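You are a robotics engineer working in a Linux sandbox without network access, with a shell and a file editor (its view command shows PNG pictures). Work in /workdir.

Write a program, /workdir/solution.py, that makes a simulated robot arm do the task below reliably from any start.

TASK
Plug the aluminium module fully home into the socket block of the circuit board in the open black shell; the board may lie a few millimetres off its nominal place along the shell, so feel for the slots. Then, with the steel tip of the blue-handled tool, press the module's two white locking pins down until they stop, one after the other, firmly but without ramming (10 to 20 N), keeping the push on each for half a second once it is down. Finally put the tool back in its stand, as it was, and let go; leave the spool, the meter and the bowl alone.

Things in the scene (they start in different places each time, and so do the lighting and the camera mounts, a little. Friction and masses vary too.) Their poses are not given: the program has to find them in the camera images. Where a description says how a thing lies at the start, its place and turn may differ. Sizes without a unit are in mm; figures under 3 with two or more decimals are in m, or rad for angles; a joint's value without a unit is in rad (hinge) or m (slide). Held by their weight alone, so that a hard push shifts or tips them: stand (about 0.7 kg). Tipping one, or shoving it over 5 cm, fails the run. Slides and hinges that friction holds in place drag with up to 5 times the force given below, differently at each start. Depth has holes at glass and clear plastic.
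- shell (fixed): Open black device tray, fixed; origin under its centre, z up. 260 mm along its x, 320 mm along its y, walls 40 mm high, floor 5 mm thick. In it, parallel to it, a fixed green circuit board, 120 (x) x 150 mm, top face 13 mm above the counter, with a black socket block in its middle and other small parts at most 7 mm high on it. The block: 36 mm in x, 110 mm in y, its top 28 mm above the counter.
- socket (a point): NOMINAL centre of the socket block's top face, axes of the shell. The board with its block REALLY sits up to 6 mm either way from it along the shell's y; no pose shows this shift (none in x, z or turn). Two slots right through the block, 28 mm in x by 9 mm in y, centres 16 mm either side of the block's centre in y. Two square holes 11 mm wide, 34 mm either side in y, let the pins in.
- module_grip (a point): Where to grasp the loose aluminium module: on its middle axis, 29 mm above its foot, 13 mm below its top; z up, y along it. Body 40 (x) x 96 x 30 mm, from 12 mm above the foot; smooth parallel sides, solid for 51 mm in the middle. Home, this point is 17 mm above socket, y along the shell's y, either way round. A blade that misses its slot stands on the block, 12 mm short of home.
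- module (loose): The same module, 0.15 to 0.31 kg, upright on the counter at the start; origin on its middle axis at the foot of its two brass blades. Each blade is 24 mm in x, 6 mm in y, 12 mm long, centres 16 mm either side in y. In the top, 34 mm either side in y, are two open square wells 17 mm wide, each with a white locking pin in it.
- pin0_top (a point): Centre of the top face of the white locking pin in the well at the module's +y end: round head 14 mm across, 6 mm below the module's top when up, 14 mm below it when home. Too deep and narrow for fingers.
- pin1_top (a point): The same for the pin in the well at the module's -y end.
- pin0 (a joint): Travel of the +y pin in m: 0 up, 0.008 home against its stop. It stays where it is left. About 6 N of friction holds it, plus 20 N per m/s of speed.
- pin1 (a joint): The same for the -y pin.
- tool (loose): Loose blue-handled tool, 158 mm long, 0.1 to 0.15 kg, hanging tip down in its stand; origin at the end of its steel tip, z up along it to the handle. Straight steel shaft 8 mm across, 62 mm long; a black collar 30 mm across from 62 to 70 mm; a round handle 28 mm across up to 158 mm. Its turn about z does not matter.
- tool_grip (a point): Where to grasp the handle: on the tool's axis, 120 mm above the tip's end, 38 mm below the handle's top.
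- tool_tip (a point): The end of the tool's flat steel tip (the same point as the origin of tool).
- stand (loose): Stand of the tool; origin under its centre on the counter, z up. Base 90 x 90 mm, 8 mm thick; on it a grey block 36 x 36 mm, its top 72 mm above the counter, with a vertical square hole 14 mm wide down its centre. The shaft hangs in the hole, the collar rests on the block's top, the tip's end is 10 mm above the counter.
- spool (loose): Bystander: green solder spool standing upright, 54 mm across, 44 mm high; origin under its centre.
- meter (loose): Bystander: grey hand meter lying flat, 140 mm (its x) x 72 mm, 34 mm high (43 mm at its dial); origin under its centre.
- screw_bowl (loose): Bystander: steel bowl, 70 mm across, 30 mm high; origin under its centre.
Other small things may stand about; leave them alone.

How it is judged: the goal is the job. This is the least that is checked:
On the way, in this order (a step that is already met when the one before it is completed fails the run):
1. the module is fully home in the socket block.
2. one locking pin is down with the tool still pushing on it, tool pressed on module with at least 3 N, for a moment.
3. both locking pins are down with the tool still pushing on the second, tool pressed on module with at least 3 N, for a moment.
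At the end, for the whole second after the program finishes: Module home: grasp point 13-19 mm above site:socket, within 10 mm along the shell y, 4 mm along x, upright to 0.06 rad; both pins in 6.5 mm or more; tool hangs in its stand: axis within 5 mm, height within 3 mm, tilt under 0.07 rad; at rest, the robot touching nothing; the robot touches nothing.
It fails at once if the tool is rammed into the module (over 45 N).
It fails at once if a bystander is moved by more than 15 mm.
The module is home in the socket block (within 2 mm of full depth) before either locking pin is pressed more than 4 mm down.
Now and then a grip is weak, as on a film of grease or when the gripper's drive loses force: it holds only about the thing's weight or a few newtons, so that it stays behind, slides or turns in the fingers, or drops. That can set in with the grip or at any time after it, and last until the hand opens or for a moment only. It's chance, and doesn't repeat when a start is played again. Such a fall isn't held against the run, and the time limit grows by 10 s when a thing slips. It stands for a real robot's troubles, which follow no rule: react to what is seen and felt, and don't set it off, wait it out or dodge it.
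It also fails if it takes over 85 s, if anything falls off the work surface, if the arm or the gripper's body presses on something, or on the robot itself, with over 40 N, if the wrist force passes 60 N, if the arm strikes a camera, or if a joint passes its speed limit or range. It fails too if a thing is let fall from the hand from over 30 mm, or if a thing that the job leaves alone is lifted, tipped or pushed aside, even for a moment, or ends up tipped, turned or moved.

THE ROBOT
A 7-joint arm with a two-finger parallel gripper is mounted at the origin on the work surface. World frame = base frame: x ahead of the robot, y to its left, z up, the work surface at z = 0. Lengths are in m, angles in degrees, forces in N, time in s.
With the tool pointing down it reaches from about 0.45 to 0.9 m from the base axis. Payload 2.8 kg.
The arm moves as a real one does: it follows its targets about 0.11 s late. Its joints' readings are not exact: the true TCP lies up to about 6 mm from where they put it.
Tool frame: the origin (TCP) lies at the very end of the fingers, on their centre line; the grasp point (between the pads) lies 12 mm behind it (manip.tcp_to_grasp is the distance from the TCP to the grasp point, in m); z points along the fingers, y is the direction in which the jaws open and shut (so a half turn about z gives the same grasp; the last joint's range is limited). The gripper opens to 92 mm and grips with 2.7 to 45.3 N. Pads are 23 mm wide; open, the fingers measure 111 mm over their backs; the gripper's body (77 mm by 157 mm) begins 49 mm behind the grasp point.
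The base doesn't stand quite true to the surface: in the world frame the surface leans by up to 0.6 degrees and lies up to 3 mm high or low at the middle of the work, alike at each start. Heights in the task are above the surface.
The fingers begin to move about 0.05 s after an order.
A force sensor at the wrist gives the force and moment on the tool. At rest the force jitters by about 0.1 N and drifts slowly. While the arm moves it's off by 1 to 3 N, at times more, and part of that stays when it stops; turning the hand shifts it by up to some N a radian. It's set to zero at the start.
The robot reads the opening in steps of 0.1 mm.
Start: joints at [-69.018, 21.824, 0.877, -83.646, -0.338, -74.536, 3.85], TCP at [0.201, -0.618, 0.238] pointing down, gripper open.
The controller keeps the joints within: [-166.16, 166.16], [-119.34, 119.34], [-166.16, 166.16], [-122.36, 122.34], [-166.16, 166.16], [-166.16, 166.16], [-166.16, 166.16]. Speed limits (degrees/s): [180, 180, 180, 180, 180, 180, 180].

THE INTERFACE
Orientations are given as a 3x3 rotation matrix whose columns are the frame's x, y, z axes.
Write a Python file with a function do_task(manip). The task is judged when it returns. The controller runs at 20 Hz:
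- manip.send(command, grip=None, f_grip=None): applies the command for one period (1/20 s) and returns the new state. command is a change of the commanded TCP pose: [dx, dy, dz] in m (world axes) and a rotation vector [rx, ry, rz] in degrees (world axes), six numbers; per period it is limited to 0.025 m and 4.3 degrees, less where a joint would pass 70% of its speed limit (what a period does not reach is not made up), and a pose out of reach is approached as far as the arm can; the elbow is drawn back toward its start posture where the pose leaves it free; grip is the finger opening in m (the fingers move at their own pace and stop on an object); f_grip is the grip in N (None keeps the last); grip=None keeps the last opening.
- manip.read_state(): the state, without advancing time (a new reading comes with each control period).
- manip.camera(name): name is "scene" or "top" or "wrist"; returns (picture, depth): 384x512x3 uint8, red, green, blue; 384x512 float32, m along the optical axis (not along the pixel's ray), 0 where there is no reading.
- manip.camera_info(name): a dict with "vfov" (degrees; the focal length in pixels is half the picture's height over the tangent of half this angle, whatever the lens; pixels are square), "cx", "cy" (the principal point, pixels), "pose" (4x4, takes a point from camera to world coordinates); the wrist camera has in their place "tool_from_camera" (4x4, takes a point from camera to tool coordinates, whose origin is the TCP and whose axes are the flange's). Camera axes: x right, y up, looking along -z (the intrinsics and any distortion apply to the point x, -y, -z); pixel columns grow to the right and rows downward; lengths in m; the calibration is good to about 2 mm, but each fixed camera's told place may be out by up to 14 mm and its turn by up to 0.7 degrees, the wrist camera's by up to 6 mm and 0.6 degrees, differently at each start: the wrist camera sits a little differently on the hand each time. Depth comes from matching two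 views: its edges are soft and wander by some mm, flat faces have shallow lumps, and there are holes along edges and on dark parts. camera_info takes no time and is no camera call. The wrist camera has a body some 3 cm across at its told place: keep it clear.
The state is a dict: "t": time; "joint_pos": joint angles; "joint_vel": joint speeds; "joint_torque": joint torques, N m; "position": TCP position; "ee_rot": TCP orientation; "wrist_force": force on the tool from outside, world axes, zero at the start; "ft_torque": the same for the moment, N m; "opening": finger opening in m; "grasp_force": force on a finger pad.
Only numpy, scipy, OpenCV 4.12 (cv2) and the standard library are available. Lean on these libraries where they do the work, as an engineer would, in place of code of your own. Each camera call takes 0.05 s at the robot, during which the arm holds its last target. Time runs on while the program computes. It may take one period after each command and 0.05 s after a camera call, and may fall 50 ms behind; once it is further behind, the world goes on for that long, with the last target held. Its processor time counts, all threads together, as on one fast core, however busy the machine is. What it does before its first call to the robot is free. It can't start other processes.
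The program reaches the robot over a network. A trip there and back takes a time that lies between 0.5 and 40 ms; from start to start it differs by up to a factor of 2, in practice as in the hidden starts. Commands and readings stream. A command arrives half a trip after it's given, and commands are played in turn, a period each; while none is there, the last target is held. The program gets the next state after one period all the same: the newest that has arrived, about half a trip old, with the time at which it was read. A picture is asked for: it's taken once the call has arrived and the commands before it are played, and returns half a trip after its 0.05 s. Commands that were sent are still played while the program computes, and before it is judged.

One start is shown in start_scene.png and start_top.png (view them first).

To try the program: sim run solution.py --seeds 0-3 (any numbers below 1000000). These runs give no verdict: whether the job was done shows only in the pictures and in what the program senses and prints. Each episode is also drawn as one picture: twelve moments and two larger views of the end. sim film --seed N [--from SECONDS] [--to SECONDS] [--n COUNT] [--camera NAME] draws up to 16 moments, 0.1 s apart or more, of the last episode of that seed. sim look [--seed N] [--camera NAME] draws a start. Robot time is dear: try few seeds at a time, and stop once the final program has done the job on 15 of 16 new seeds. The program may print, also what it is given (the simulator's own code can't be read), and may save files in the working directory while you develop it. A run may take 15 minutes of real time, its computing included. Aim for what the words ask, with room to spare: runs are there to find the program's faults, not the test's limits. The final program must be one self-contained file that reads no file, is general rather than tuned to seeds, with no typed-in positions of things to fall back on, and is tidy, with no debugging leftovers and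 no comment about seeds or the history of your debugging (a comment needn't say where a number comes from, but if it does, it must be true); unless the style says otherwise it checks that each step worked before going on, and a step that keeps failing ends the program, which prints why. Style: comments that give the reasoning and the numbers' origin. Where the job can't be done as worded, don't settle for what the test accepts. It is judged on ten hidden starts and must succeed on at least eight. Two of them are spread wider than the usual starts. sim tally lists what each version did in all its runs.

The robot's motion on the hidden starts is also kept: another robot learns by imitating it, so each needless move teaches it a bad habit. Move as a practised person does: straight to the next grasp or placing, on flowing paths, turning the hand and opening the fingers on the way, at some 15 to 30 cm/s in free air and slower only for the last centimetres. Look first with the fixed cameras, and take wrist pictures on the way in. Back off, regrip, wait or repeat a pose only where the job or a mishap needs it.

View /workdir/start_scene.png

View /workdir/start_top.png

```bash
cd /workdir; ls -la; sim --help; sim run --help; sim look --help; sim film --help; nproc; python3 -c "import numpy,scipy,cv2;print(numpy.__version__,scipy.__version__,cv2.__version__)"
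```

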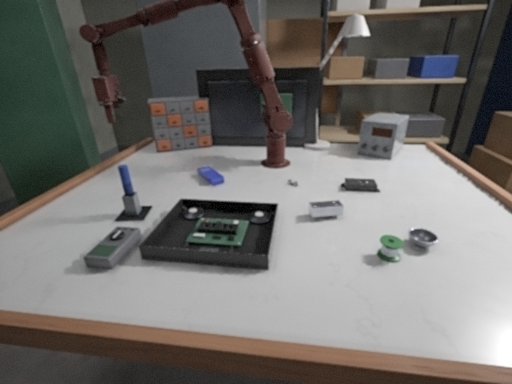

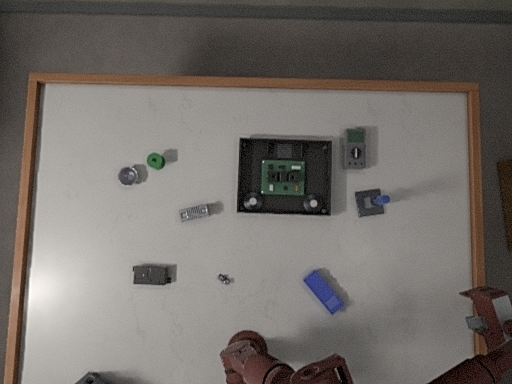

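```text
total 532
drwxr-xr-x  3 agent agent   4096 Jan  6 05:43 .
drwxr-xr-x 23 root  root    4096 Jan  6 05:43 ..
drwxr-xr-x  2 agent agent   4096 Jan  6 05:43 pics
-rw-r--r--  1 agent agent 247781 Jan  1  1970 start_scene.png
-rw-r--r--  1 agent agent 280720 Jan  1  1970 start_top.png
usage: sim [-h] {run,look,film,tally} ...

positional arguments:
  {run,look,film,tally}

options:
  -h, --help            show this help message and exit
usage: sim run [-h] [--seeds SEEDS] [--film] program

positional arguments:
  program

options:
  -h, --help     show this help message and exit
  --seeds SEEDS
  --film
usage: sim look [-h] [--seed SEED] [--camera CAMERA]

options:
  -h, --help       show this help message and exit
  --seed SEED
  --camera CAMERA
usage: sim film [-h] [--seed SEED] [--from START] [--to STOP] [--n N]
                [--camera CAMERA]

options:
  -h, --help       show this help message and exit
  --seed SEED
  --from START
  --to STOP
  --n N
  --camera CAMERA
4
2.3.5 1.16.1 4.12.0
```

```bash
cd /workdir; mkdir -p d; cat > cap.py <<'E'
import numpy as np, pickle, time, os
def do_task(m):
    out={}
    for c in ("scene","top","wrist"):
        out[c]=(m.camera(c),m.camera_info(c))
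    out['st']=m.read_state()
    n=len([f for f in os.listdir('d') if f.startswith('cap')])
    pickle.dump(out,open('d/cap%d.pkl'%n,'wb'))
    if n==0:
        np.set_printoptions(precision=4,suppress=True)
        for c in ("scene","top","wrist"): print(c,out[c][1])
        print(out['st'], m.tcp_to_grasp, [a for a in dir(m) if a[0]!='_'])
E
time sim run cap.py --seeds 0; ls d pics
```

```text
seed 0: ran (1.51 s)
  peaks (forces smoothed over 0.04 s; joint_speed as a share of its limit): {'wrist_N': 0.2, 'joint_speed': 0.0}
  printed:
    scene {'vfov': 69.1697186641346, 'cx': 258.0146233236137, 'cy': 192.20892586742352, 'pose': array([[-0.1406, -0.4612,  0.8761,  1.2068],
           [ 0.9899, -0.0821,  0.1157,  0.0821],
           [ 0.0186,  0.8835,  0.4681,  0.4729],
           [ 0.    ,  0.    ,  0.    ,  1.    ]])}
    top {'vfov': 56.80957995530697, 'cx': 258.337055947478, 'cy': 194.9231505884565, 'pose': array([[-0.013 ,  0.9961, -0.0869,  0.4264],
           [-0.9999, -0.0133, -0.0027, -0.0264],
           [-0.0039,  0.0868,  0.9962,  1.2388],
           [ 0.    ,  0.    ,  0.    ,  1.    ]])}
    wrist {'vfov': 62.237397445678226, 'cx': 261.690701634984, 'cy': 191.08781261828304, 'tool_from_camera': array([[ 0.0012,  0.9643,  0.2648,  0.0691],
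           [ 1.    , -0.0015,  0.0012, -0.0036],
           [ 0.0016,  0.2648, -0.9643, -0.1427],
           [ 0.    ,  0.    ,  0.    ,  1.    ]])}
    {'t': 0.2, 'joint_pos': array([-69.1177,  21.9828,   1.0112, -83.7972,  -0.1788, -74.6616,
             3.8782]), 'joint_vel': array([ 0.0199, -0.0612, -0.0162,  0.0825,  0.0164,  0.0373,  0.0329]), 'joint_torque': array([  0.0714, -20.7416,  -0.9813,   9.7885,  -0.508 ,  -0.0087,
            -0.0345]), 'position': array([ 0.2017, -0.6162,  0.2353]), 'ee_rot': array([[ 0.3089, -0.9511,  0.0005],
           [-0.9511, -0.3089,  0.0084],
           [-0.0079, -0.0031, -1.    ]]), 'wrist_force': array([-0.3359,  0.0187, -0.0834]), 'ft_torque': array([-0.0059,  0.0111,  0.015 ]), 'grasp_force': 0.0, 'opening': 0.09158999999999999} 0.0115 ['IKError', 'camera', 'camera_info', 'read_state', 'send', 'tcp_to_grasp']
1 run
d:
cap0.pkl

pics:

real	0m3.612s
user	0m0.034s
sys	0m0.004s
```

```bash
cd /workdir; sim run cap.py --seeds 1-11 | grep -v peaks; ls pics; cat > mont.py <<'E'
import pickle,numpy as np,cv2
D=[pickle.load(open(f'd/cap{i}.pkl','rb')) for i in range(12)]
for c in('top','scene'):
    ims=[d[c][0][0][:,:,::-1] for d in D]
    cv2.imwrite(f'd/{c}.png',np.vstack([np.hstack(ims[i:i+3]) for i in range(0,12,3)]))
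for d in D: print(np.round(d['top'][1]['pose'][:3,3],3),np.round(d['scene'][1]['pose'][:3,3],3),round(d['top'][1]['vfov'],1),round(d['wrist'][1]['vfov'],1),np.round(d['wrist'][1]['tool_from_camera'][:3,3],4),np.round(d['st']['position'],3), list(d['top'][1]))
E
python3 mont.py
```

View /workdir/d/top.png

```text
seed 1: ran (1.57 s)
seed 2: ran (1.56 s)
seed 3: ran (1.53 s)
seed 4: ran (1.51 s)
seed 5: ran (1.52 s)
seed 6: ran (1.53 s)
seed 7: ran (1.52 s)
seed 8: ran (1.56 s)
seed 9: ran (1.52 s)
seed 10: ran (1.53 s)
seed 11: ran (1.56 s)
11 run
[ 0.426 -0.026  1.239] [1.207 0.082 0.473] 56.8 62.2 [ 0.0691 -0.0036 -0.1427] [ 0.202 -0.616  0.235] ['vfov', 'cx', 'cy', 'pose']
[ 0.43  -0.016  1.267] [1.225 0.081 0.452] 56.8 62.2 [ 0.0691 -0.0036 -0.1427] [ 0.202 -0.616  0.235] ['vfov', 'cx', 'cy', 'pose']
[ 0.402 -0.027  1.254] [1.222 0.104 0.459] 56.8 62.2 [ 0.0691 -0.0036 -0.1427] [ 0.202 -0.616  0.235] ['vfov', 'cx', 'cy', 'pose']
[ 0.399 -0.013  1.254] [1.213 0.063 0.427] 56.8 62.2 [ 0.0691 -0.0036 -0.1427] [ 0.202 -0.616  0.235] ['vfov', 'cx', 'cy', 'pose']
[0.418 0.    1.268] [1.223 0.095 0.451] 56.8 62.2 [ 0.0691 -0.0036 -0.1427] [ 0.202 -0.616  0.235] ['vfov', 'cx', 'cy', 'pose']
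[ 0.413 -0.004  1.244] [1.217 0.075 0.455] 56.8 62.2 [ 0.0691 -0.0036 -0.1427] [ 0.202 -0.616  0.235] ['vfov', 'cx', 'cy', 'pose']
[ 0.437 -0.028  1.251] [1.21  0.083 0.464] 56.8 62.2 [ 0.0691 -0.0036 -0.1427] [ 0.202 -0.616  0.235] ['vfov', 'cx', 'cy', 'pose']
[ 0.394 -0.026  1.24 ] [1.199 0.072 0.429] 56.8 62.2 [ 0.0691 -0.0036 -0.1427] [ 0.202 -0.616  0.235] ['vfov', 'cx', 'cy', 'pose']
[ 0.435 -0.011  1.256] [1.244 0.086 0.428] 56.8 62.2 [ 0.0691 -0.0036 -0.1427] [ 0.202 -0.616  0.235] ['vfov', 'cx', 'cy', 'pose']
[ 0.441 -0.03   1.265] [1.21  0.094 0.455] 56.8 62.2 [ 0.0691 -0.0036 -0.1427] [ 0.202 -0.616  0.235] ['vfov', 'cx', 'cy', 'pose']
[ 0.406 -0.024  1.267] [1.2   0.101 0.452] 56.8 62.2 [ 0.0691 -0.0036 -0.1427] [ 0.202 -0.616  0.235] ['vfov', 'cx', 'cy', 'pose']
[ 0.419 -0.012  1.262] [1.209 0.094 0.442] 56.8 62.2 [ 0.0691 -0.0036 -0.1427] [ 0.202 -0.616  0.235] ['vfov', 'cx', 'cy', 'pose']
```

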